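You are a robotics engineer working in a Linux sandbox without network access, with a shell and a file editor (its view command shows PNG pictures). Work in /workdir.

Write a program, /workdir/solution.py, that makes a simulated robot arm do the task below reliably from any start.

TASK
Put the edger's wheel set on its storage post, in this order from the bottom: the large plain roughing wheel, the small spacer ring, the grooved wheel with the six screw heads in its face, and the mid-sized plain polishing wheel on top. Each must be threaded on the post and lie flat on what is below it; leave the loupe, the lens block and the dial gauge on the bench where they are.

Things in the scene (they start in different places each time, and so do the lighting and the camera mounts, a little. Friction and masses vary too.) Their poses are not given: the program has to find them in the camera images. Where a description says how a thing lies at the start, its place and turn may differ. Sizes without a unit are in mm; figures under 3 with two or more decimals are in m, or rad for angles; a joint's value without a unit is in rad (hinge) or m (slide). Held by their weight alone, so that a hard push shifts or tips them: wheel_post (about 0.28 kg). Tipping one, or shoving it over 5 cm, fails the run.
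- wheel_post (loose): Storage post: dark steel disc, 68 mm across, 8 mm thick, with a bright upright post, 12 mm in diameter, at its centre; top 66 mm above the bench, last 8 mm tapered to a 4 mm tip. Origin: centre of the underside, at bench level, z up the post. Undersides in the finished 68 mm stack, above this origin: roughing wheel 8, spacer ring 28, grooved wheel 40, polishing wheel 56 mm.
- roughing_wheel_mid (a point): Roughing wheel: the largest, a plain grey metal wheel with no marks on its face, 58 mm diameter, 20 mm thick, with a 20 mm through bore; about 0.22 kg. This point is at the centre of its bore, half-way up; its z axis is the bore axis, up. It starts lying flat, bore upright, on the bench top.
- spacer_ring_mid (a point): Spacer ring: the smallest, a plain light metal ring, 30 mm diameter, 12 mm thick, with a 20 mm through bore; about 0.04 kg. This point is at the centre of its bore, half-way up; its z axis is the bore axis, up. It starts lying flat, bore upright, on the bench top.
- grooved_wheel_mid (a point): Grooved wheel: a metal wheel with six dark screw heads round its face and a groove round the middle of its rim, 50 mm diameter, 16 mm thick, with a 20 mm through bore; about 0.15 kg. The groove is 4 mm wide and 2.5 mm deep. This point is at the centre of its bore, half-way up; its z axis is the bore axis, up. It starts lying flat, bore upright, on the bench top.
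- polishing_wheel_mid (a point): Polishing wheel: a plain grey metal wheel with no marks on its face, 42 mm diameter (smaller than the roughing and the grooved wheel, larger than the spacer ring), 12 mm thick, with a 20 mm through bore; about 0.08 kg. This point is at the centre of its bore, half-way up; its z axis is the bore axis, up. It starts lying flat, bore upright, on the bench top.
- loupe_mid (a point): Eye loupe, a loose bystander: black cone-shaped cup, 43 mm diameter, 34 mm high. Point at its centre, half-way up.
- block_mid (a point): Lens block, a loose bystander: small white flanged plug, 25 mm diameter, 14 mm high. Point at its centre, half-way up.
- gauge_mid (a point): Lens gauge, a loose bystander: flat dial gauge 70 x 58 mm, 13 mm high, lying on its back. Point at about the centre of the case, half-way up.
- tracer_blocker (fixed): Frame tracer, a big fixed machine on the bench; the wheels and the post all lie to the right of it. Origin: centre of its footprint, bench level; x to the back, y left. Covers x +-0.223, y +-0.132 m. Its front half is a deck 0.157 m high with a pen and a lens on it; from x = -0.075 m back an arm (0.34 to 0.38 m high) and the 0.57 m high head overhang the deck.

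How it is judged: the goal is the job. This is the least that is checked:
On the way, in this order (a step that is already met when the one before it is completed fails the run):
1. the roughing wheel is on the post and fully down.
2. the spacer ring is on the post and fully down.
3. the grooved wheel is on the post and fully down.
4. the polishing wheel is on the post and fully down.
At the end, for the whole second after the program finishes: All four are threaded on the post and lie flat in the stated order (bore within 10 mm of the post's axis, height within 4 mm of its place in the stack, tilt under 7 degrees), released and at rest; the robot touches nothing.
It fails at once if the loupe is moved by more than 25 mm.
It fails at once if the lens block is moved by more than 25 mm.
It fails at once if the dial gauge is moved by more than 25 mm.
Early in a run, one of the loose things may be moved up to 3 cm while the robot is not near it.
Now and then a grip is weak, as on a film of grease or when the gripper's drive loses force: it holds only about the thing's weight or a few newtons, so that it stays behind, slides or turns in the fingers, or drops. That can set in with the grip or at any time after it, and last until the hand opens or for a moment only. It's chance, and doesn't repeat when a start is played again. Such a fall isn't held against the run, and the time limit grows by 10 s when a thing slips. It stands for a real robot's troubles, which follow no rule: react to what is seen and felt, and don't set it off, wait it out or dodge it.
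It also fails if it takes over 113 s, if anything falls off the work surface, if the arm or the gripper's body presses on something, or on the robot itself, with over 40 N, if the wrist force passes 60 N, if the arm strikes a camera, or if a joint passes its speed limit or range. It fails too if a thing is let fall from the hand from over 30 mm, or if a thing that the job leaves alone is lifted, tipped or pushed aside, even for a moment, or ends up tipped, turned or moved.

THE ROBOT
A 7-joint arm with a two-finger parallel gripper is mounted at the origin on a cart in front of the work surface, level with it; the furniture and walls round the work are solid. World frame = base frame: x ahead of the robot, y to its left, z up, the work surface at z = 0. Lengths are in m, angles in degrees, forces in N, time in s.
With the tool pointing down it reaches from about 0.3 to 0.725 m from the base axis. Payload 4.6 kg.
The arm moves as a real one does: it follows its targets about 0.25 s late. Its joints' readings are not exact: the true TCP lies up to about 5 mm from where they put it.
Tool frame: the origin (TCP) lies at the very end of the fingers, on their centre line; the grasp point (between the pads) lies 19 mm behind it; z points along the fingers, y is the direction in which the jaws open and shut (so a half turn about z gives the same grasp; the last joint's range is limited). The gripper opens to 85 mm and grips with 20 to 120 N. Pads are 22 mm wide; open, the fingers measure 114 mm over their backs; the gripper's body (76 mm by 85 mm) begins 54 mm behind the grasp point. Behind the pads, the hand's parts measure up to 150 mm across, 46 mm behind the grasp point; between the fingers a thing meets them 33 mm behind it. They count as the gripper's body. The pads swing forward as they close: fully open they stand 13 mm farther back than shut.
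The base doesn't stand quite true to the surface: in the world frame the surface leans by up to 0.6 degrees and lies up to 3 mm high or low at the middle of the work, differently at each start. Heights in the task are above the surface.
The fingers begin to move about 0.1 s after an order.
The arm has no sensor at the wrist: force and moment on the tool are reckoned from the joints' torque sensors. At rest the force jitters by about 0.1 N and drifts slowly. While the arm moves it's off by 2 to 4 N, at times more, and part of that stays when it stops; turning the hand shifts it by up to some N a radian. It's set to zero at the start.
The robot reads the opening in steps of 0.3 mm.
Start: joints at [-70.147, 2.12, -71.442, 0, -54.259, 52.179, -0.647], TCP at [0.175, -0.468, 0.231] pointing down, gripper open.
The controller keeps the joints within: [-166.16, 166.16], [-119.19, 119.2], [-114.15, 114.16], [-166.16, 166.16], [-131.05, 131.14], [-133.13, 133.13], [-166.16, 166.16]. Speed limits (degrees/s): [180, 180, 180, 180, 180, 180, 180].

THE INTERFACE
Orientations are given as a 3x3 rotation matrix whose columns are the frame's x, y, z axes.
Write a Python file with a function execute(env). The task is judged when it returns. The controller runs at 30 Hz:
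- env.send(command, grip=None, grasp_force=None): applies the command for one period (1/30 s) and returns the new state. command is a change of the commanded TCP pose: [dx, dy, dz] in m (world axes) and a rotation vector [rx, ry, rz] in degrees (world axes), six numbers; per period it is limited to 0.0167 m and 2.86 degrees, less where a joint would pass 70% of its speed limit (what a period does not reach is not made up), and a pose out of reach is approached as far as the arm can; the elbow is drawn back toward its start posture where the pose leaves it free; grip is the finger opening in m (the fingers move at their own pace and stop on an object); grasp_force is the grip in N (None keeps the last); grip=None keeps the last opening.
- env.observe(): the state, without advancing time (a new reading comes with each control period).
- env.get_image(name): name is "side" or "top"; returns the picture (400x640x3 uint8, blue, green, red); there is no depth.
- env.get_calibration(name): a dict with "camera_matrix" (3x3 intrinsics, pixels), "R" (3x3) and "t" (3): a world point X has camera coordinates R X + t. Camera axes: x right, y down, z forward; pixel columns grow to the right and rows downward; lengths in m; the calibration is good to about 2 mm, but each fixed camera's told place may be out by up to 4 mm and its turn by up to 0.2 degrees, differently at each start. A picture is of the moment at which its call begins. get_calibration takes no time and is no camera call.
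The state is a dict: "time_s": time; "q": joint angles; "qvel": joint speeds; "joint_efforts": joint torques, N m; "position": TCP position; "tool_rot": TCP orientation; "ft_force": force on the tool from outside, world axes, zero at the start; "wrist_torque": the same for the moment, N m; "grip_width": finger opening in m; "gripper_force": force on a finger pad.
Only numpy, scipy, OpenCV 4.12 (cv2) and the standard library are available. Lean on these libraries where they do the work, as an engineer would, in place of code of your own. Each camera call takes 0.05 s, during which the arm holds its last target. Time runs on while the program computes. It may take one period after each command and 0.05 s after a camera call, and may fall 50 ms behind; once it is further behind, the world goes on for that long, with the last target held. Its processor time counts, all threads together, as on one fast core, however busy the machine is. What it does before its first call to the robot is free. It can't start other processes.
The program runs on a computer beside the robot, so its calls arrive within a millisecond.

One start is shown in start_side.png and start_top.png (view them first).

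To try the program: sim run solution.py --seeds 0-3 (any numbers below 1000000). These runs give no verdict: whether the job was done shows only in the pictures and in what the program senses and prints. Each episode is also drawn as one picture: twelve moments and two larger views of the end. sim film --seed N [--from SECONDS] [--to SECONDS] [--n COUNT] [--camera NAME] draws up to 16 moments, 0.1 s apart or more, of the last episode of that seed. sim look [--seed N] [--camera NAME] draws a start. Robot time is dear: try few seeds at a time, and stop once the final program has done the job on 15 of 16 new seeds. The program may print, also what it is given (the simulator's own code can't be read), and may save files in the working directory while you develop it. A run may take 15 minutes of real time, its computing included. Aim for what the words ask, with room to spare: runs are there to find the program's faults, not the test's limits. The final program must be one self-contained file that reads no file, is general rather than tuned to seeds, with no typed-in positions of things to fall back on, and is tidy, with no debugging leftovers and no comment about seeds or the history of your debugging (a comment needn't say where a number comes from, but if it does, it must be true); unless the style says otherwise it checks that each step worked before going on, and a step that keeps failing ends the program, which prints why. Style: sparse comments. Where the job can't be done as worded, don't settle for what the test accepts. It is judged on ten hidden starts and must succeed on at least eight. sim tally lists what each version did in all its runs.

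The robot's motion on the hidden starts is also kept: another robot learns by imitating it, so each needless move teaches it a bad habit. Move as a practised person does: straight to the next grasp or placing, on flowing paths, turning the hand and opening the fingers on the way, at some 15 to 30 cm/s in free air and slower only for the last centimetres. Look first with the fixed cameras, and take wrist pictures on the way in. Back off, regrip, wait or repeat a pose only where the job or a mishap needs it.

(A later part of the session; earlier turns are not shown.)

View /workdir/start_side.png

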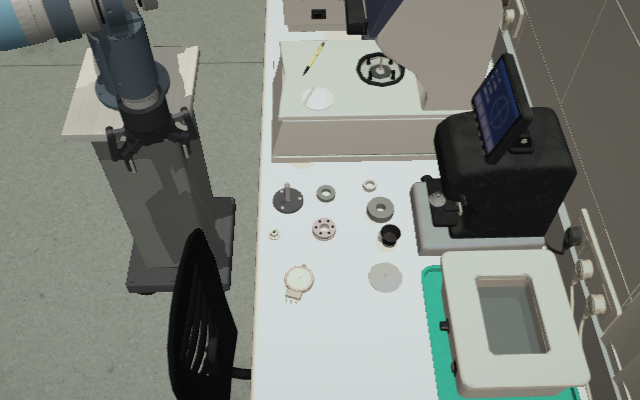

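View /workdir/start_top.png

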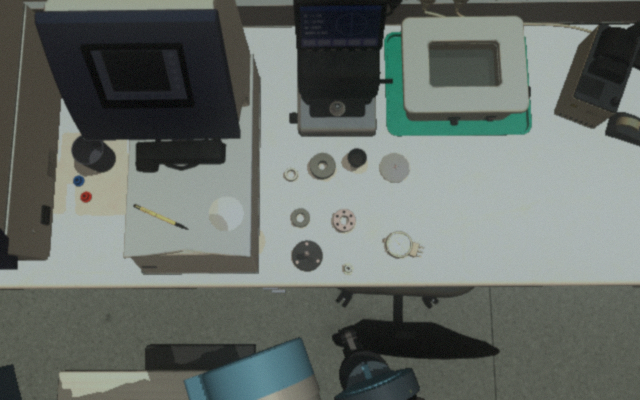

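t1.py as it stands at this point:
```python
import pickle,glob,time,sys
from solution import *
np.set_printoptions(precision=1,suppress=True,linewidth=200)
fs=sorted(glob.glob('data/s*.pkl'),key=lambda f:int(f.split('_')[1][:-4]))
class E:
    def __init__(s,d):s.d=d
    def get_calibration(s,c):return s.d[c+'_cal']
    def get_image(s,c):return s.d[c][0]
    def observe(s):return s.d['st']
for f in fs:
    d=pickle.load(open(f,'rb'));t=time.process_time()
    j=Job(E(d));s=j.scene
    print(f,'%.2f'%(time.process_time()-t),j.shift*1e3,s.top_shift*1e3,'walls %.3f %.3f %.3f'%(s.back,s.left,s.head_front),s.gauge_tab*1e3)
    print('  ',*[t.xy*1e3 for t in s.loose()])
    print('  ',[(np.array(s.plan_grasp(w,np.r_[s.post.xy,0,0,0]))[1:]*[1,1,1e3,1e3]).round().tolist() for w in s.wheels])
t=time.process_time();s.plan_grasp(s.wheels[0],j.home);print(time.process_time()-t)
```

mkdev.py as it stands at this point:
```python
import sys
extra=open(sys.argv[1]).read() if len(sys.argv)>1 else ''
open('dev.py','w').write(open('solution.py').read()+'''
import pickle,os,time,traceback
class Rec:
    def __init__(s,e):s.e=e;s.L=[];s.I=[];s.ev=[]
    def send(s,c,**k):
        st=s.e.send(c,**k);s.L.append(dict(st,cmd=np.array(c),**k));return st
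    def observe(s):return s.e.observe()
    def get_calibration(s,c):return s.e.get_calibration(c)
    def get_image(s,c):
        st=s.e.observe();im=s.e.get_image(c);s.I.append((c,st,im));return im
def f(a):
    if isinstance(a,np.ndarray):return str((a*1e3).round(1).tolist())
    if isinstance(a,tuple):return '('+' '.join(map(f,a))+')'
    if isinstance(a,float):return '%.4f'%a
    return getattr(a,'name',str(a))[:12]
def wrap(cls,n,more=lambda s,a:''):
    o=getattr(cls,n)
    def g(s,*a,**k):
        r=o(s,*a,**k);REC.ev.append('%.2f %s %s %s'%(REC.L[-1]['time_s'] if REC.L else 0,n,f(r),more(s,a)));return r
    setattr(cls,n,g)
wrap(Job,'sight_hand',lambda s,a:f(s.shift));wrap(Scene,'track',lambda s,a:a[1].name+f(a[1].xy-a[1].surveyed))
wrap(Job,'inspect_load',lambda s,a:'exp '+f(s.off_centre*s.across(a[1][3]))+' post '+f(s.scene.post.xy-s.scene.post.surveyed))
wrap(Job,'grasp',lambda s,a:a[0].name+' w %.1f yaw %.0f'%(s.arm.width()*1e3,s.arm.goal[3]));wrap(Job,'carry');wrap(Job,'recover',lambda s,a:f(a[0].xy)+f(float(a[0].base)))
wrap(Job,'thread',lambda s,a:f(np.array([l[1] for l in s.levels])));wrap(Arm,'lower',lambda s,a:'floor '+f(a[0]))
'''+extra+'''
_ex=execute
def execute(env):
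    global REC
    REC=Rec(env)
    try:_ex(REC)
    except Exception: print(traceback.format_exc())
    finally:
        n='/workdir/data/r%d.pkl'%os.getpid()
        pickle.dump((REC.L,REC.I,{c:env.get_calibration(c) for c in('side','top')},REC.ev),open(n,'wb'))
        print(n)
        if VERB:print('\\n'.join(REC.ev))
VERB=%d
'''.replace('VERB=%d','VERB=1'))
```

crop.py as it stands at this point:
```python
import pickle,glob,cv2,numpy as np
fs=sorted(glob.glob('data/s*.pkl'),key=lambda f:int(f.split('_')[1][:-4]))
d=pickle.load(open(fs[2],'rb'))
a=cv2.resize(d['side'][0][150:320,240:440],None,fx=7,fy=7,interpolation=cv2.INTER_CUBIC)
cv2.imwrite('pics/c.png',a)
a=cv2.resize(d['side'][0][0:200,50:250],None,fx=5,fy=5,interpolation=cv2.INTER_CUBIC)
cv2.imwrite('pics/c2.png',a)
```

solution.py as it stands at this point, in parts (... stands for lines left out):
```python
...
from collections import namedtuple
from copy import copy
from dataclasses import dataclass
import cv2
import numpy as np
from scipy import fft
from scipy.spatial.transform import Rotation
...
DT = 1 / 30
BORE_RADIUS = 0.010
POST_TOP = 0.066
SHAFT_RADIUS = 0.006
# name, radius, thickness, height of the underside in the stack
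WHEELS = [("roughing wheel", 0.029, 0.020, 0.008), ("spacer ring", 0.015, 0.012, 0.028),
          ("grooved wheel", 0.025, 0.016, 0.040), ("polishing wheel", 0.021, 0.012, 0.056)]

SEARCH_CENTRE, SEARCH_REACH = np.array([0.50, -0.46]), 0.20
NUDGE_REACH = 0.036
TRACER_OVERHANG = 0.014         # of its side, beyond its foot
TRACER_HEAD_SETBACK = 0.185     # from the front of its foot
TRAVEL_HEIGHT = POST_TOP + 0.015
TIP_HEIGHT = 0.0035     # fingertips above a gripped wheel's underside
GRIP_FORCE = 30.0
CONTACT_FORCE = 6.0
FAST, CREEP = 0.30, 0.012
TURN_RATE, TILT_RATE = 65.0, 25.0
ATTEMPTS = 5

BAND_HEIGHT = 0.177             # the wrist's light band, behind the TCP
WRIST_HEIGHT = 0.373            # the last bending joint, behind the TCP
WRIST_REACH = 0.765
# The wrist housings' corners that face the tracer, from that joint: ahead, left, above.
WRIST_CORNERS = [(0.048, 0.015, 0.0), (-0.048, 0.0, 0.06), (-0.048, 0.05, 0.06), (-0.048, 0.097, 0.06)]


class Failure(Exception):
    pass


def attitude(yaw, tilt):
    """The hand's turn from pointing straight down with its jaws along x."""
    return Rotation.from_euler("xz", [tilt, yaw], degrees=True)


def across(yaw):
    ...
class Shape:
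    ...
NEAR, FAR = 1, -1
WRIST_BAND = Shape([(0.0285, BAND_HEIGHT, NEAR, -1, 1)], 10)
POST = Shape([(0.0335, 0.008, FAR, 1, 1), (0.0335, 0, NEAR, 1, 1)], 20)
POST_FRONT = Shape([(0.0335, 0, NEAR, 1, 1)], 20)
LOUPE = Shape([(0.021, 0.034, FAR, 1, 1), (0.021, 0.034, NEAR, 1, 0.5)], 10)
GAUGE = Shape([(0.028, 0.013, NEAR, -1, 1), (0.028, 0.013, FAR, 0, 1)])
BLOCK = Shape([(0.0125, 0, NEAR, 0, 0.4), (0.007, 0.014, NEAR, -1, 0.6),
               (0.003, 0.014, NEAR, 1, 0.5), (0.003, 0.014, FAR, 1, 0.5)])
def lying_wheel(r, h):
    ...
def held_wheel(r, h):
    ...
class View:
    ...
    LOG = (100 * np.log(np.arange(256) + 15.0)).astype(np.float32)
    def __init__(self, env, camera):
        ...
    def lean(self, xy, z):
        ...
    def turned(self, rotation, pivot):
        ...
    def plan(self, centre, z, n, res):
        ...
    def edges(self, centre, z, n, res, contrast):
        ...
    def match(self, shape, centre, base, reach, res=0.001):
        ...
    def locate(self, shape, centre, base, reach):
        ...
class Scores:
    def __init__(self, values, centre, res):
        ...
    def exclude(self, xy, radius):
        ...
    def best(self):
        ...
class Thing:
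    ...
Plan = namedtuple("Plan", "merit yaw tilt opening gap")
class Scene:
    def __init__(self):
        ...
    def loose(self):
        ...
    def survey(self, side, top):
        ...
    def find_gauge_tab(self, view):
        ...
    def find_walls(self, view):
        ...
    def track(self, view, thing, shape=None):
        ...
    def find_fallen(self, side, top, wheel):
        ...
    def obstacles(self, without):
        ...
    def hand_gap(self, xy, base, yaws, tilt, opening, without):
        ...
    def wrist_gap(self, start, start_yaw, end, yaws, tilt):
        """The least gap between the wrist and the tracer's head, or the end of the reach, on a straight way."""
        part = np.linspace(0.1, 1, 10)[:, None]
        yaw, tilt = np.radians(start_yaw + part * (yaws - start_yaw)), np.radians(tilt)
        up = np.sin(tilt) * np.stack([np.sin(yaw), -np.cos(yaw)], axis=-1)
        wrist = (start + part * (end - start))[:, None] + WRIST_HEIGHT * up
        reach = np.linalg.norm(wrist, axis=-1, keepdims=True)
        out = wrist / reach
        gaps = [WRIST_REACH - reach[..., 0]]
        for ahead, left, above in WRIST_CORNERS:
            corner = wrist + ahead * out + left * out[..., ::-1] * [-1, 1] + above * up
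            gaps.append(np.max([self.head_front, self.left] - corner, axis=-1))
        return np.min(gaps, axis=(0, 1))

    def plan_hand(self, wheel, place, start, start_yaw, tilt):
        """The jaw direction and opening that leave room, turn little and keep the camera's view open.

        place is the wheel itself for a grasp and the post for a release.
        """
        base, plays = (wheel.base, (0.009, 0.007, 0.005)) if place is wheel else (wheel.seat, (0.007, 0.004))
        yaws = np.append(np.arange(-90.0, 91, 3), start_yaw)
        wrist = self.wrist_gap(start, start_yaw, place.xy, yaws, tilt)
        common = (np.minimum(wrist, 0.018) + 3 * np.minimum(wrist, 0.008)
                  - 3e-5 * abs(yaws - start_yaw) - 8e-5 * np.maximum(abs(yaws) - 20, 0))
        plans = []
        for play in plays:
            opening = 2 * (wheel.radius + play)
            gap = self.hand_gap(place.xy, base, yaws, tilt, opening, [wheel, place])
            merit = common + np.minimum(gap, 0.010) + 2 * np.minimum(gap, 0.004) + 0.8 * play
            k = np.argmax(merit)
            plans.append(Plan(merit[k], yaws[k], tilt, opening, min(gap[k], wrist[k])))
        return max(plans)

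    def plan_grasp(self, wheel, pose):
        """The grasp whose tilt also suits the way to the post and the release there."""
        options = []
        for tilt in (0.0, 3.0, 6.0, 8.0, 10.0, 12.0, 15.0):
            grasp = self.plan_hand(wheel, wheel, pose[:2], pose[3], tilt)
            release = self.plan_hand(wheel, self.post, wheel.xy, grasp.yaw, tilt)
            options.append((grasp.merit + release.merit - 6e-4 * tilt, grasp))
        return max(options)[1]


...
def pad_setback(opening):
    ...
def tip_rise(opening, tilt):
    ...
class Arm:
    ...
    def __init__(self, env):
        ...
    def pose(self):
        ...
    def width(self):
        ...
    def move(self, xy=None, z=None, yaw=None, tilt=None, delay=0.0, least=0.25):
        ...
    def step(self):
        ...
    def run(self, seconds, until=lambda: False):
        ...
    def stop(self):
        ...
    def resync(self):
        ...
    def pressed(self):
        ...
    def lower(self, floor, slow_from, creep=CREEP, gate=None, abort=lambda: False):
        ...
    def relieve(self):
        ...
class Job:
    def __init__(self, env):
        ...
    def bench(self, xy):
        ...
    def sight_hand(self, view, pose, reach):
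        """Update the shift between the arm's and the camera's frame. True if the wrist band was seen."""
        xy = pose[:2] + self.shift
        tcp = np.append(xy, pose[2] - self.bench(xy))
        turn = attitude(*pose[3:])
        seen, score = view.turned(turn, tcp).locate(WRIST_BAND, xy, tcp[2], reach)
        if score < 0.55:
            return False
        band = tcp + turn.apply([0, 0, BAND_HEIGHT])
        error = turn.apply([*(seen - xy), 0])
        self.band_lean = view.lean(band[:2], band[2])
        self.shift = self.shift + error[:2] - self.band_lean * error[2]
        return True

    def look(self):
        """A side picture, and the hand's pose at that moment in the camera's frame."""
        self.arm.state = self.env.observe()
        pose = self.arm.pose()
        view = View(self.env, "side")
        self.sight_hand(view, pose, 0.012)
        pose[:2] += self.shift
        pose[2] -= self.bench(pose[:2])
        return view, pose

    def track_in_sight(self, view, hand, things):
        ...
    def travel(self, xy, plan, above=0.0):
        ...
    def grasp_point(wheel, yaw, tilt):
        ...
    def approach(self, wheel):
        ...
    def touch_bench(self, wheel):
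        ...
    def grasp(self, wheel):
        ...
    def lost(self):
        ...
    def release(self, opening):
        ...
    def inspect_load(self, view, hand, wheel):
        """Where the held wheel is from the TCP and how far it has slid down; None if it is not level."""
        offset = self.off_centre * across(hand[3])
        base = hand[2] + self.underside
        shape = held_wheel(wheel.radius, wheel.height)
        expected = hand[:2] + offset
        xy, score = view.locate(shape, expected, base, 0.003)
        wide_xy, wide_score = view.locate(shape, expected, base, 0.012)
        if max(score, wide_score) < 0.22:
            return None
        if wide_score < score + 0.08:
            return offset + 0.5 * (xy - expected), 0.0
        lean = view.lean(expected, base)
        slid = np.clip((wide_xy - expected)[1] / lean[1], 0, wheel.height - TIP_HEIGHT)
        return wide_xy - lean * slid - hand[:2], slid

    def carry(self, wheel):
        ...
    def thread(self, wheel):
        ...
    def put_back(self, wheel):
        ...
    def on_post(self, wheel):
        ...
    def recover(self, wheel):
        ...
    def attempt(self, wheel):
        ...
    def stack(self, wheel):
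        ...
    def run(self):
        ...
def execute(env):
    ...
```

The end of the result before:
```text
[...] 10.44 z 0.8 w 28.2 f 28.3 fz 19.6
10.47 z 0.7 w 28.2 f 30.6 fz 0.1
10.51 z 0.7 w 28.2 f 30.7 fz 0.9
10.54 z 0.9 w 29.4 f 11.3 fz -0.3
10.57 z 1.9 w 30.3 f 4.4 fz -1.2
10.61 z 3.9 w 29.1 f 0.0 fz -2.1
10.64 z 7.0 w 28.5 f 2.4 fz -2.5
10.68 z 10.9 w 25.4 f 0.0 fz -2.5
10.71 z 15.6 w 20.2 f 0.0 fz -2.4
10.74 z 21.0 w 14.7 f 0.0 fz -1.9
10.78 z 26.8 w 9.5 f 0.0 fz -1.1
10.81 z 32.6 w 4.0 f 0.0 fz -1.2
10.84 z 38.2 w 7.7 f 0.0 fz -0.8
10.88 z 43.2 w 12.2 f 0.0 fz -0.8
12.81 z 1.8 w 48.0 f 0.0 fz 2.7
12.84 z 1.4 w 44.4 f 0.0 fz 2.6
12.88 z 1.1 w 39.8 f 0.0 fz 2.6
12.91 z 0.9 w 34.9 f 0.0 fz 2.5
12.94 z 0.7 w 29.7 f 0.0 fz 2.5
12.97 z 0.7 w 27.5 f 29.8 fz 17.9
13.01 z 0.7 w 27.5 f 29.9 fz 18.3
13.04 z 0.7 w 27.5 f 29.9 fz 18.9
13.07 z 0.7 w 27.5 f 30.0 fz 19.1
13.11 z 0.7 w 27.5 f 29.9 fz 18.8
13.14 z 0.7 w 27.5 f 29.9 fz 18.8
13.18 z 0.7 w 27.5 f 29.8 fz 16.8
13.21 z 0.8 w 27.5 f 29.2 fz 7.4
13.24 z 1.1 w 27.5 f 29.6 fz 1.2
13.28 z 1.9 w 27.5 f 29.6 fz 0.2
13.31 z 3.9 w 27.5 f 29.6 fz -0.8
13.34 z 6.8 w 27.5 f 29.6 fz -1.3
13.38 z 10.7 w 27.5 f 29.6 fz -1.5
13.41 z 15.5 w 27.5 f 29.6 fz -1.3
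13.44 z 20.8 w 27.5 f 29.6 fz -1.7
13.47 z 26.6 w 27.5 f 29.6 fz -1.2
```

```bash
cd /workdir; sed -i 's/TRACER_HEAD_SETBACK = 0.185/TRACER_HEAD_SETBACK = 0.195/' solution.py; sed -i "s/' w %.1f yaw %.0f'%(s.arm.width()\*1e3,s.arm.goal\[3\])/' w %.1f yaw %.0f tilt %.0f'%(s.arm.width()*1e3,*s.arm.goal[3:])/" mkdev.py; python3 mkdev.py; sim run dev.py --seeds 0,2 || sim run dev.py --seeds 2
```

```text
seed 0: ran (6.73 s)
  peaks (forces smoothed over 0.04 s; joint_speed as a share of its limit): {'wrist_N': 24.58, 'joint_speed': 0.22}
  printed:
    Traceback (most recent call last):
      File "/workdir/dev.py", line 774, in execute
        try:_ex(REC)
            ~~~^^^^^
      File "/workdir/dev.py", line 741, in execute
        Job(env).run()
        ~~~~~~~~~~~~^^
      File "/workdir/dev.py", line 734, in run
        self.stack(wheel)
        ~~~~~~~~~~^^^^^^^
      File "/workdir/dev.py", line 723, in stack
        outcome = self.attempt(wheel)
      File "/workdir/dev.py", line 712, in attempt
        outcome = self.carry(wheel)
      File "/workdir/dev.py", line 763, in g
        r=o(s,*a,**k);REC.ev.append('%.2f %s %s %s'%(REC.L[-1]['time_s'] if REC.L else 0,n,f(r),more(s,a)));return r
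      File "/workdir/dev.py", line 645, in carry
        load = self.inspect_load(view, hand, wheel)
      File "/workdir/dev.py", line 763, in g
        r=o(s,*a,**k);REC.ev.append('%.2f %s %s %s'%(REC.L[-1]['time_s'] if REC.L else 0,n,f(r),more(s,a)));return r
                                                                                                ~~~~^^^^^
      File "/workdir/dev.py", line 766, in <lambda>
        wrap(Job,'inspect_load',lambda s,a:'exp '+f(s.off_centre*s.across(a[1][3]))+' post '+f(s.scene.post.xy-s.scene.post.surveyed))
                                                                 ^^^^^^^^
    AttributeError: 'Job' object has no attribute 'across'
    
    /workdir/data/r1445.pkl
    0.00 sight_hand True [-0.7, 2.4]
    1.83 sight_hand True [-2.0, 1.6]
    1.83 track True roughing wheel[0.0, 0.0]
    1.83 track True post[0.0, 0.0]
    1.83 track True grooved wheel[0.0, 0.0]
    1.83 track True polishing wheel[0.0, 0.0]
    3.62 lower -0.0103 floor -0.0196
    4.22 grasp True roughing wheel w 56.0 yaw 20 tilt 0
    5.38 sight_hand True [-2.0, 1.7]
    5.38 track True post[9.7, 14.1]
seed 2: ran (7.12 s, 0.12 s of it while the program computed)
  peaks (forces smoothed over 0.04 s; joint_speed as a share of its limit): {'wrist_N': 18.67, 'joint_speed': 0.32}
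  printed:
    Traceback (most recent call last):
      File "/workdir/dev.py", line 774, in execute
        try:_ex(REC)
            ~~~^^^^^
      File "/workdir/dev.py", line 741, in execute
        Job(env).run()
        ~~~~~~~~~~~~^^
      File "/workdir/dev.py", line 734, in run
        self.stack(wheel)
        ~~~~~~~~~~^^^^^^^
      File "/workdir/dev.py", line 723, in stack
        outcome = self.attempt(wheel)
      File "/workdir/dev.py", line 712, in attempt
        outcome = self.carry(wheel)
      File "/workdir/dev.py", line 763, in g
        r=o(s,*a,**k);REC.ev.append('%.2f %s %s %s'%(REC.L[-1]['time_s'] if REC.L else 0,n,f(r),more(s,a)));return r
      File "/workdir/dev.py", line 645, in carry
        load = self.inspect_load(view, hand, wheel)
      File "/workdir/dev.py", line 763, in g
        r=o(s,*a,**k);REC.ev.append('%.2f %s %s %s'%(REC.L[-1]['time_s'] if REC.L else 0,n,f(r),more(s,a)));return r
                                                                                                ~~~~^^^^^
      File "/workdir/dev.py", line 766, in <lambda>
        wrap(Job,'inspect_load',lambda s,a:'exp '+f(s.off_centre*s.across(a[1][3]))+' post '+f(s.scene.post.xy-s.scene.post.surveyed))
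                                                                 ^^^^^^^^
    AttributeError: 'Job' object has no attribute 'across'
    
    /workdir/data/r1446.pkl
    0.00 sight_hand True [1.5, 3.1]
    1.69 sight_hand True [1.1, 5.7]
    1.69 track True roughing wheel[0.0, 0.0]
    1.69 track True post[0.0, 0.0]
    1.69 track True grooved wheel[0.0, 0.0]
    1.69 track True polishing wheel[0.0, 0.0]
    1.69 track True dial gauge[0.0, 0.0]
    1.69 track True lens block[0.0, 0.0]
    3.88 lower -0.0133 floor -0.0177
    4.47 grasp True roughing wheel w 56.3 yaw -18 tilt 10
    5.78 sight_hand False [1.2, 0.8]
    5.78 track True post[0.0, 0.0]
seed 0 drawn, picture: /workdir/pics/film_13_0.png
seed 2 drawn, picture: /workdir/pics/film_13_2.png
2 run
```

```bash
cd /workdir; sed -i 's/s\.across(/across(/' mkdev.py; cat > show.py <<'E'
import pickle,sys,numpy as np,cv2
T=[]
for n in sys.argv[1:]:
    L,I,cal,ev=pickle.load(open('data/r%s.pkl'%n,'rb'))
    for c,s,im in I[2:]:
        if c!='side':continue
        k=cal['side'];p=k['camera_matrix']@(k['R']@s['position']+k['t']);u,v=(p[:2]/p[2]).astype(int)
        t=cv2.resize(cv2.getRectSubPix(im,(100,150),(int(u),int(v)-30)),None,fx=4,fy=4,interpolation=cv2.INTER_CUBIC)
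        t=(255*(t/255.)**.7).astype('u1');cv2.putText(t,'%s %.1f'%(n,s['time_s']),(5,20),0,.7,(0,0,255),2);T.append(t)
W=min(5,len(T));T+=[T[0]*0]*(-len(T)%W)
cv2.imwrite('pics/c.png',np.vstack([np.hstack(T[i:i+W]) for i in range(0,len(T),W)]))
E
python3 show.py 1445 1446
```

View /workdir/pics/c.png

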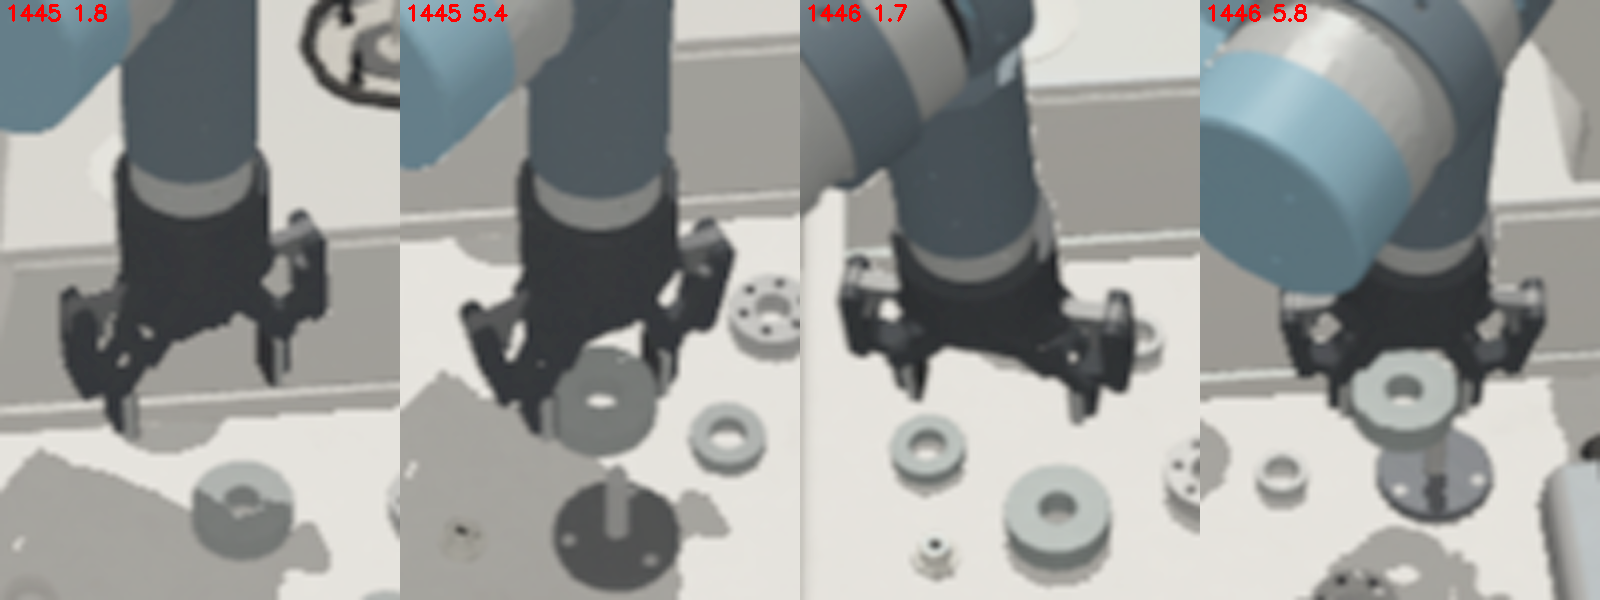

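```bash
cd /workdir; cat > off.py <<'E'
import pickle,sys
from solution import *
np.set_printoptions(precision=1,suppress=True,linewidth=200)
class E:
    def __init__(s,cal,im,st):s.cal,s.im,s.st=cal,im,st
    def get_calibration(s,c):return s.cal[c]
    def get_image(s,c):return s.im
    def observe(s):return s.st
def frames(n):
    L,I,cal,ev=pickle.load(open('data/r%s.pkl'%n,'rb'))
    for c,s,im in I:
        if c=='side':
            e=E(cal,im,s);yield View(e,c),Arm(e).pose(),s
if __name__=='__main__':
  for n in sys.argv[1:]:
    for v,p,s in frames(n):
        sc=v.turned(attitude(*p[3:]),p[:3]).match(WRIST_BAND,p[:2],p[2],.012);xy,a=sc.best();sc.exclude(xy,.004)
        print(n,'%.1f'%s['time_s'],p*[1e3,1e3,1e3,1,1],(xy-p[:2])*1e3,'%.2f %.2f'%(a,sc.best()[1]))
E
python3 off.py 1445 1446
```

```text
1445 0.0 [ 175.1 -468.2  231.1   20.5    0. ] [0.2 2.5] 0.79 0.30
1445 1.8 [ 477.  -345.3  100.6   20.6    0. ] [-1.3  2.2] 0.78 0.36
1445 5.4 [ 498.9 -454.    80.    20.5   -0.1] [-1.   2.8] 0.80 0.29
1446 0.0 [ 175.1 -468.2  231.1   20.5    0. ] [2.5 2.3] 0.77 0.33
1446 1.7 [ 442.6 -447.7  105.6  -14.5    9.9] [-0.2  5.2] 0.62 0.25
1446 5.8 [ 585.1 -343.4   76.2   -3.1   10.1] [0.2 5.4] 0.50 0.27
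```

```bash
cd /workdir; python3 - <<'E'
s=open('solution.py').read()
s=s.replace("if score < 0.55:","if score < 0.42:").replace("        self.sight_hand(view, pose, 0.012)","        self.hand_seen = self.sight_hand(view, pose, 0.012)")
s=s.replace("view.locate(shape, expected, base, 0.003)","view.locate(shape, expected, base, 0.003 if self.hand_seen else 0.005)")
s=s.replace("offset + 0.5 * (xy - expected), 0.0","offset + (0.5 if self.hand_seen else 1) * (xy - expected), 0.0")
open('solution.py','w').write(s)
E
cat > fk.py <<'E'
"offline: clearance of the wrist housings from logged joints"
import pickle,sys,numpy as np
from scipy.spatial.transform import Rotation as Ro
def gap(s):
    q=np.radians(s['q']);Ry=lambda a:Ro.from_euler('y',a).as_matrix();Rz=lambda a:Ro.from_euler('z',a).as_matrix()
    best=None
    for sg in(1,-1):
        R=Rz(q[0])@Ry(q[1]-q[2])@Rz(sg*q[3])@Ry(-q[4]);up=-s['tool_rot'][:,2]
        e=np.linalg.norm(R@Ry(q[5])[:,2]+up)
        if best is None or e<best[0]:best=(e,R)
    R=best[1];j6=s['position']+.373*up;j5=j6-.139*R[:,2];a=np.linspace(0,6.28,36)[:,None];ring=np.cos(a)*R[:,0]+np.sin(a)*R[:,2]
    P=np.vstack([j5+.054*ring+l*R[:,1] for l in np.linspace(-.075,.097,12)]+[j6+.048*ring+l*R[:,1] for l in(-.05,0,.015)])
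    d=lambda lo,hi:np.linalg.norm(np.maximum(np.maximum(np.array(lo)-P,P-np.array(hi)),0),axis=1).min()
    return min(d([.555,-.273,0],[1,0,.57]),d([.505,-.255,.34],[1,0,.38])),best[0]
for n in sys.argv[1:]:
    L=pickle.load(open(n,'rb'))[0];g=np.array([gap(s) for s in L[::2]]);k=g[:,0].argmin()
    v=np.linalg.norm(np.diff([s['position'] for s in L],axis=0),axis=1)/np.diff([s['time_s'] for s in L])
    print(n,'min wrist gap %.1f mm at %.1f s, fk err %.3f, vmax %.2f'%(g[k,0]*1e3,L[2*k]['time_s'],g[:,1].max(),v.max()))
E
python3 mkdev.py; sim run dev.py --seeds 0,2 | tee out.txt; python3 fk.py data/r1261.pkl $(grep -o '/workdir/data/r.*pkl' out.txt)
```

```text
seed 0: stopped at 15.04 s: the arm or the gripper's body pressed on something with over 40 N (arm forearm on tracer_blocker_c3) (15.04 s, 0.14 s of it while the program computed)
  peaks (forces smoothed over 0.04 s; joint_speed as a share of its limit): {'wrist_N': 24.58, 'joint_speed': 0.32}
seed 2: stopped at 6.62 s: the arm or the gripper's body pressed on something with over 40 N (arm forearm on tracer_blocker_c3) (6.62 s, 0.06 s of it while the program computed)
  peaks (forces smoothed over 0.04 s; joint_speed as a share of its limit): {'wrist_N': 18.68, 'joint_speed': 0.32}
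seed 0 drawn, picture: /workdir/pics/film_15_0.png
seed 2 drawn, picture: /workdir/pics/film_15_2.png
2 run
data/r1261.pkl min wrist gap 0.0 mm at 2.5 s, fk err 0.000, vmax 0.33
```

```bash
cd /workdir; cat > a3.py <<'E'
exec(open('fk.py').read().split('for n in sys')[0].replace("    d=lambda","    print(j6,j5,R[:,1],j5+.097*R[:,1]+.054*np.cross(R[:,1],[0,0,1]))\n    d=lambda"))
np.set_printoptions(precision=3,suppress=True,linewidth=200)
L=pickle.load(open('data/r1446.pkl','rb'))[0]
for s in L[-30::6]+L[-1:]:print(s['q'].round(1),s['position'],gap(s))
E
python3 a3.py
```

View /workdir/pics/film_15_2.png

View /workdir/pics/film_15_0.png

```text
[ 0.449 -0.504  0.374] [ 0.374 -0.434  0.467] [0.766 0.626 0.146] [ 0.482 -0.414  0.482]
[-49.8  40.1 -56.3   8.5 -36.2  52.8  57.7] [ 0.469 -0.442  0.007] (np.float64(0.12805542698171524), np.float64(3.610892649124533e-16))
[ 0.45  -0.504  0.408] [ 0.372 -0.431  0.496] [0.76  0.634 0.147] [ 0.479 -0.411  0.51 ]
[-49.7  38.6 -54.3   8.5 -37.2  55.2  58.2] [ 0.47  -0.443  0.04 ] (np.float64(0.1382758997731722), np.float64(3.203936111033422e-16))
[ 0.463 -0.495  0.434] [ 0.381 -0.421  0.518] [0.739 0.657 0.147] [ 0.488 -0.397  0.533]
[-48.4  38.  -51.9   8.5 -37.7  57.5  58.4] [ 0.482 -0.433  0.067] (np.float64(0.12449431320514642), np.float64(3.7238012298709097e-16))
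[ 0.5   -0.469  0.442] [ 0.411 -0.398  0.522] [0.692 0.706 0.147] [ 0.516 -0.367  0.537]
[-44.6  39.3 -49.4   8.5 -37.2  59.4  58.3] [ 0.513 -0.405  0.074] (np.float64(0.08684102582118099), np.float64(2.914335439641036e-16))
[ 0.547 -0.434  0.443] [ 0.451 -0.37   0.519] [0.63  0.763 0.147] [ 0.553 -0.33   0.534]
[-39.9  42.2 -45.6   8.5 -35.8  61.7  57.9] [ 0.555 -0.37   0.076] (np.float64(0.037553134384147736), np.float64(1.1527756336890508e-16))
[ 0.582 -0.408  0.443] [ 0.479 -0.347  0.515] [0.581 0.8   0.147] [ 0.579 -0.301  0.53 ]
[-36.4  45.  -42.2   8.5 -34.4  63.9  57.5] [ 0.585 -0.343  0.076] (np.float64(0.0015930010362645852), np.float64(5.068273035247664e-16))
```

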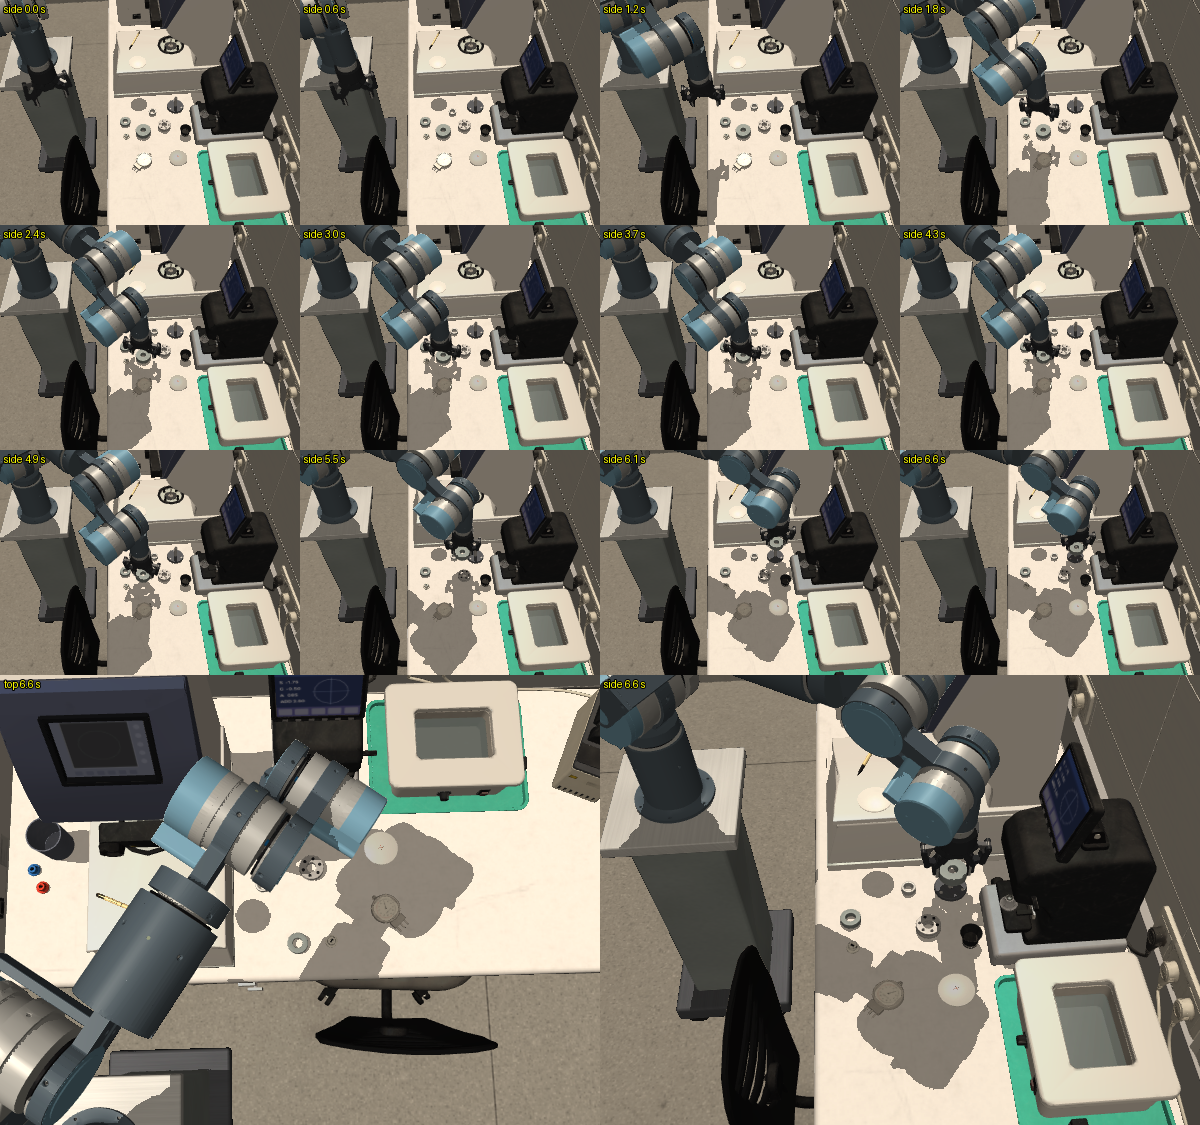

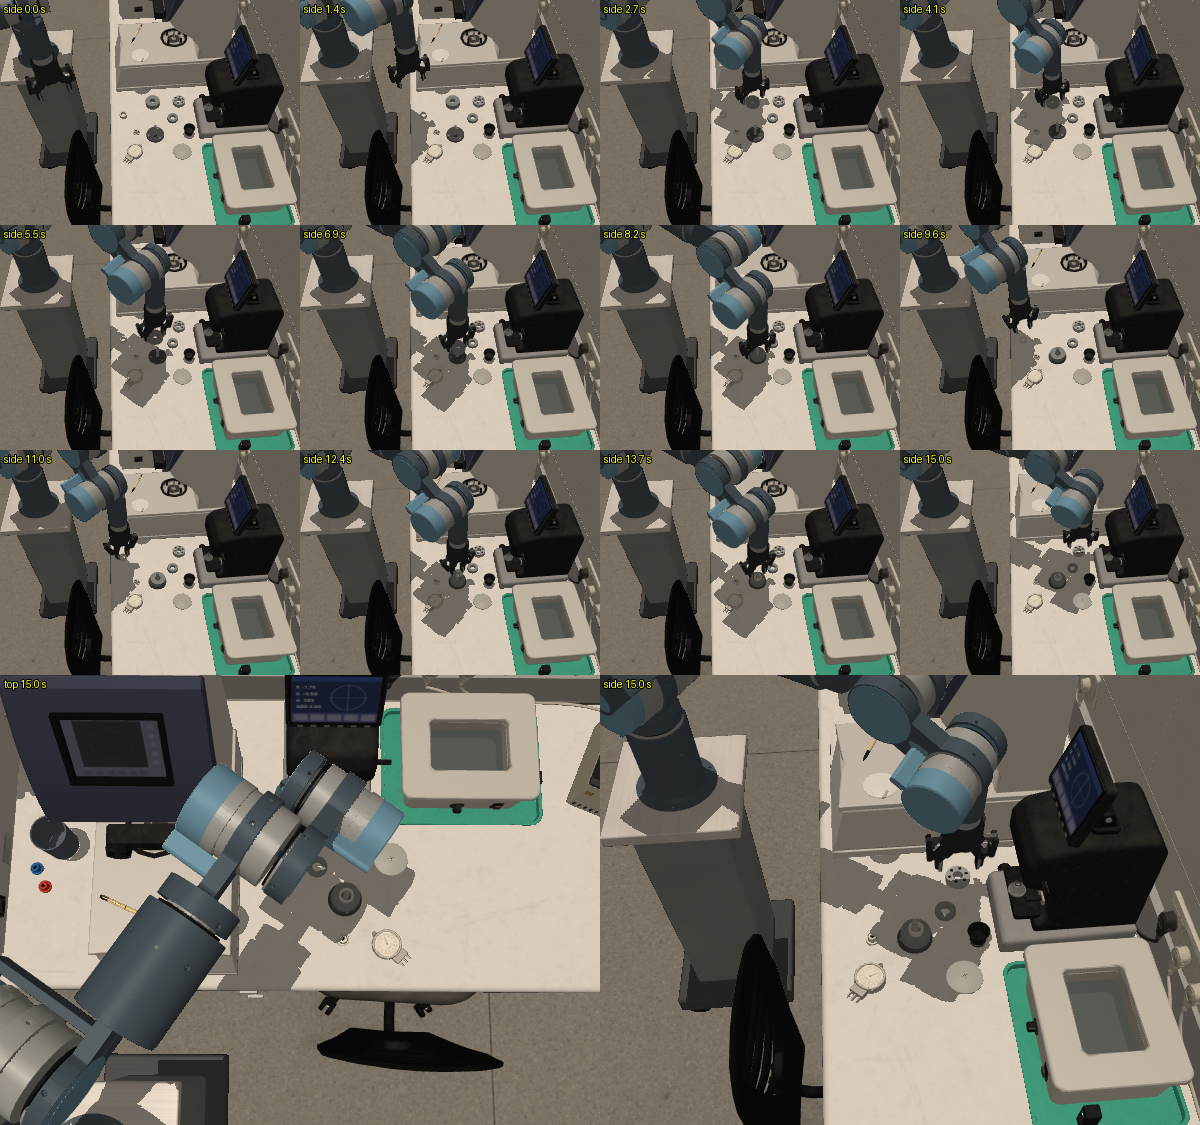

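```bash
cd /workdir; python3 - <<'E'
s=open('solution.py').read()
def rep(a,b):
    global s
    assert a in s,a
    s=s.replace(a,b)
def between(a,b,new):
    global s
    i=s.index(a);j=s.index(b,i);s=s[:i]+new+s[j:]
between("WRIST_HEIGHT = ","\n\nclass Failure",'''# The drum at the forearm's end: its centre up the tool and back toward the base, radius, reach to the left.
DRUM_UP, DRUM_BACK, DRUM_RADIUS, DRUM_LEFT = 0.453, 0.108, 0.054, 0.097
WRIST_REACH = 0.775
''')
between("        wrist = (start + part","    def plan_hand",'''        wrist = (start + part * (end - start))[:, None] + DRUM_UP * up
        reach = np.linalg.norm(wrist, axis=-1)
        out = wrist / reach[..., None]
        left = out[..., ::-1] * [-1, 1]
        centre = wrist - DRUM_BACK * out
        roll = np.arcsin(abs(np.sum(up * left, axis=-1)))
        length = DRUM_LEFT * np.cos(roll) + DRUM_RADIUS * np.sin(roll)
        in_front = self.head_front - centre[..., 0] - DRUM_RADIUS * out[..., 0] - length * left[..., 0]
        beside = np.sum(([self.head_front, self.left] - centre) * left, axis=-1) - length
        return np.minimum(np.maximum(in_front, beside), WRIST_REACH - reach).min(axis=0)

''')
rep("SETBACK = 0.195","SETBACK = 0.205")
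rep("np.minimum(wrist, 0.018) + 3","np.minimum(wrist, 0.012) + 3")
rep("(0.0, 3.0, 6.0, 8.0, 10.0, 12.0, 15.0)","np.arange(0.0, 21, 2)")
open('solution.py','w').write(s)
s=open('mkdev.py').read()
rep("s.ev=[]\n","s.ev=[];s.f=open('/workdir/data/l%d.pkl'%os.getpid(),'wb',0)\n    def w(s,k,v):pickle.dump((k,v),s.f)\n")
rep("**k));return st","**k));s.w(0,s.L[-1]);return st");rep("im));return im","im));s.w(1,s.I[-1]);return im")
rep("more(s,a)));return r","more(s,a)));REC.w(3,REC.ev[-1]);return r")
rep("    REC=Rec(env)\n","    REC=Rec(env);REC.w(2,{c:env.get_calibration(c) for c in('side','top')})\n")
open('mkdev.py','w').write(s)
open('fix.py','w').write('''import pickle,glob,os
for n in glob.glob('data/l*.pkl'):
    r=n.replace('/l','/r')
    if not os.path.exists(r):
        o=[[],[],[],[]];f=open(n,'rb')
        try:
            while 1:k,v=pickle.load(f);o[k].append(v)
        except Exception:pass
        o[2]=o[2][0];pickle.dump(o,open(r,'wb'));print('aborted',r);print('\\n'.join(o[3][-12:]))
    os.remove(n)
''')
E
sed -i 's/d(\[.555,/d([.56,/' fk.py; python3 t1.py | grep -v '^   \[ '
```

```text
data/s0_874.pkl 0.20 [-0.7  2.4] [ 5.1 -3.3] walls 0.662 -0.270 0.555 [-20.  -34.6]
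   [[0.0, 0.0, 76.0, 26.0], [0.0, 0.0, 48.0, 62.0], [-33.0, 12.0, 68.0, 11.0], [0.0, 0.0, 60.0, 14.0]]
data/s0_875.pkl 0.22 [ 2.5 -0.5] [-4.7  6.9] walls 0.664 -0.278 0.559 [-20.  -34.6]
   [[0.0, 8.0, 76.0, 15.0], [0.0, 0.0, 48.0, 34.0], [0.0, 0.0, 68.0, 27.0], [0.0, 0.0, 60.0, 27.0]]
data/s2_927.pkl 0.30 [1.5 3.1] [ 1.3 -5. ] walls 0.666 -0.268 0.557 [-22.9 -32.8]
   [[-18.0, 14.0, 76.0, 12.0], [0.0, 16.0, 48.0, 14.0], [-9.0, 16.0, 68.0, 10.0], [0.0, 14.0, 60.0, 13.0]]
data/s2_929.pkl 0.26 [ 2.8 -0.9] [-2.1  1.5] walls 0.664 -0.280 0.559 [-10.4 -38.6]
   [[0.0, 0.0, 76.0, 15.0], [0.0, 0.0, 48.0, 38.0], [0.0, 0.0, 68.0, 41.0], [-3.0, 10.0, 60.0, 14.0]]
data/s2_930.pkl 0.21 [-3.2  2.5] [-0.1 -0.6] walls 0.662 -0.272 0.553 [-34.6 -20. ]
   [[-15.0, 8.0, 76.0, 13.0], [0.0, 0.0, 48.0, 16.0], [0.0, 0.0, 68.0, 27.0], [0.0, 0.0, 60.0, 10.0]]
data/s2_931.pkl 0.19 [-1.8 -1.5] [-2.5  0.2] walls 0.662 -0.274 0.553 [-32.8 -22.9]
   [[9.0, 12.0, 76.0, 12.0], [-9.0, 12.0, 48.0, 12.0], [0.0, 12.0, 68.0, 15.0], [-3.0, 12.0, 60.0, 11.0]]
data/s4_962.pkl 0.23 [3.2 4.4] [-2.5 -5.5] walls 0.668 -0.270 0.561 [-25.7 -30.6]
   [[-21.0, 8.0, 76.0, 12.0], [0.0, 0.0, 48.0, 28.0], [0.0, 0.0, 68.0, 18.0], [0.0, 0.0, 60.0, 19.0]]
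data/s6_965.pkl 0.23 [-2.2  2.1] [ 3.9 -1.2] walls 0.662 -0.270 0.553 [-37.6 -13.7]
   [[0.0, 0.0, 76.0, 15.0], [0.0, 0.0, 48.0, 20.0], [12.0, 0.0, 68.0, 11.0], [-6.0, 14.0, 60.0, 13.0]]
0.030619012999999917
```

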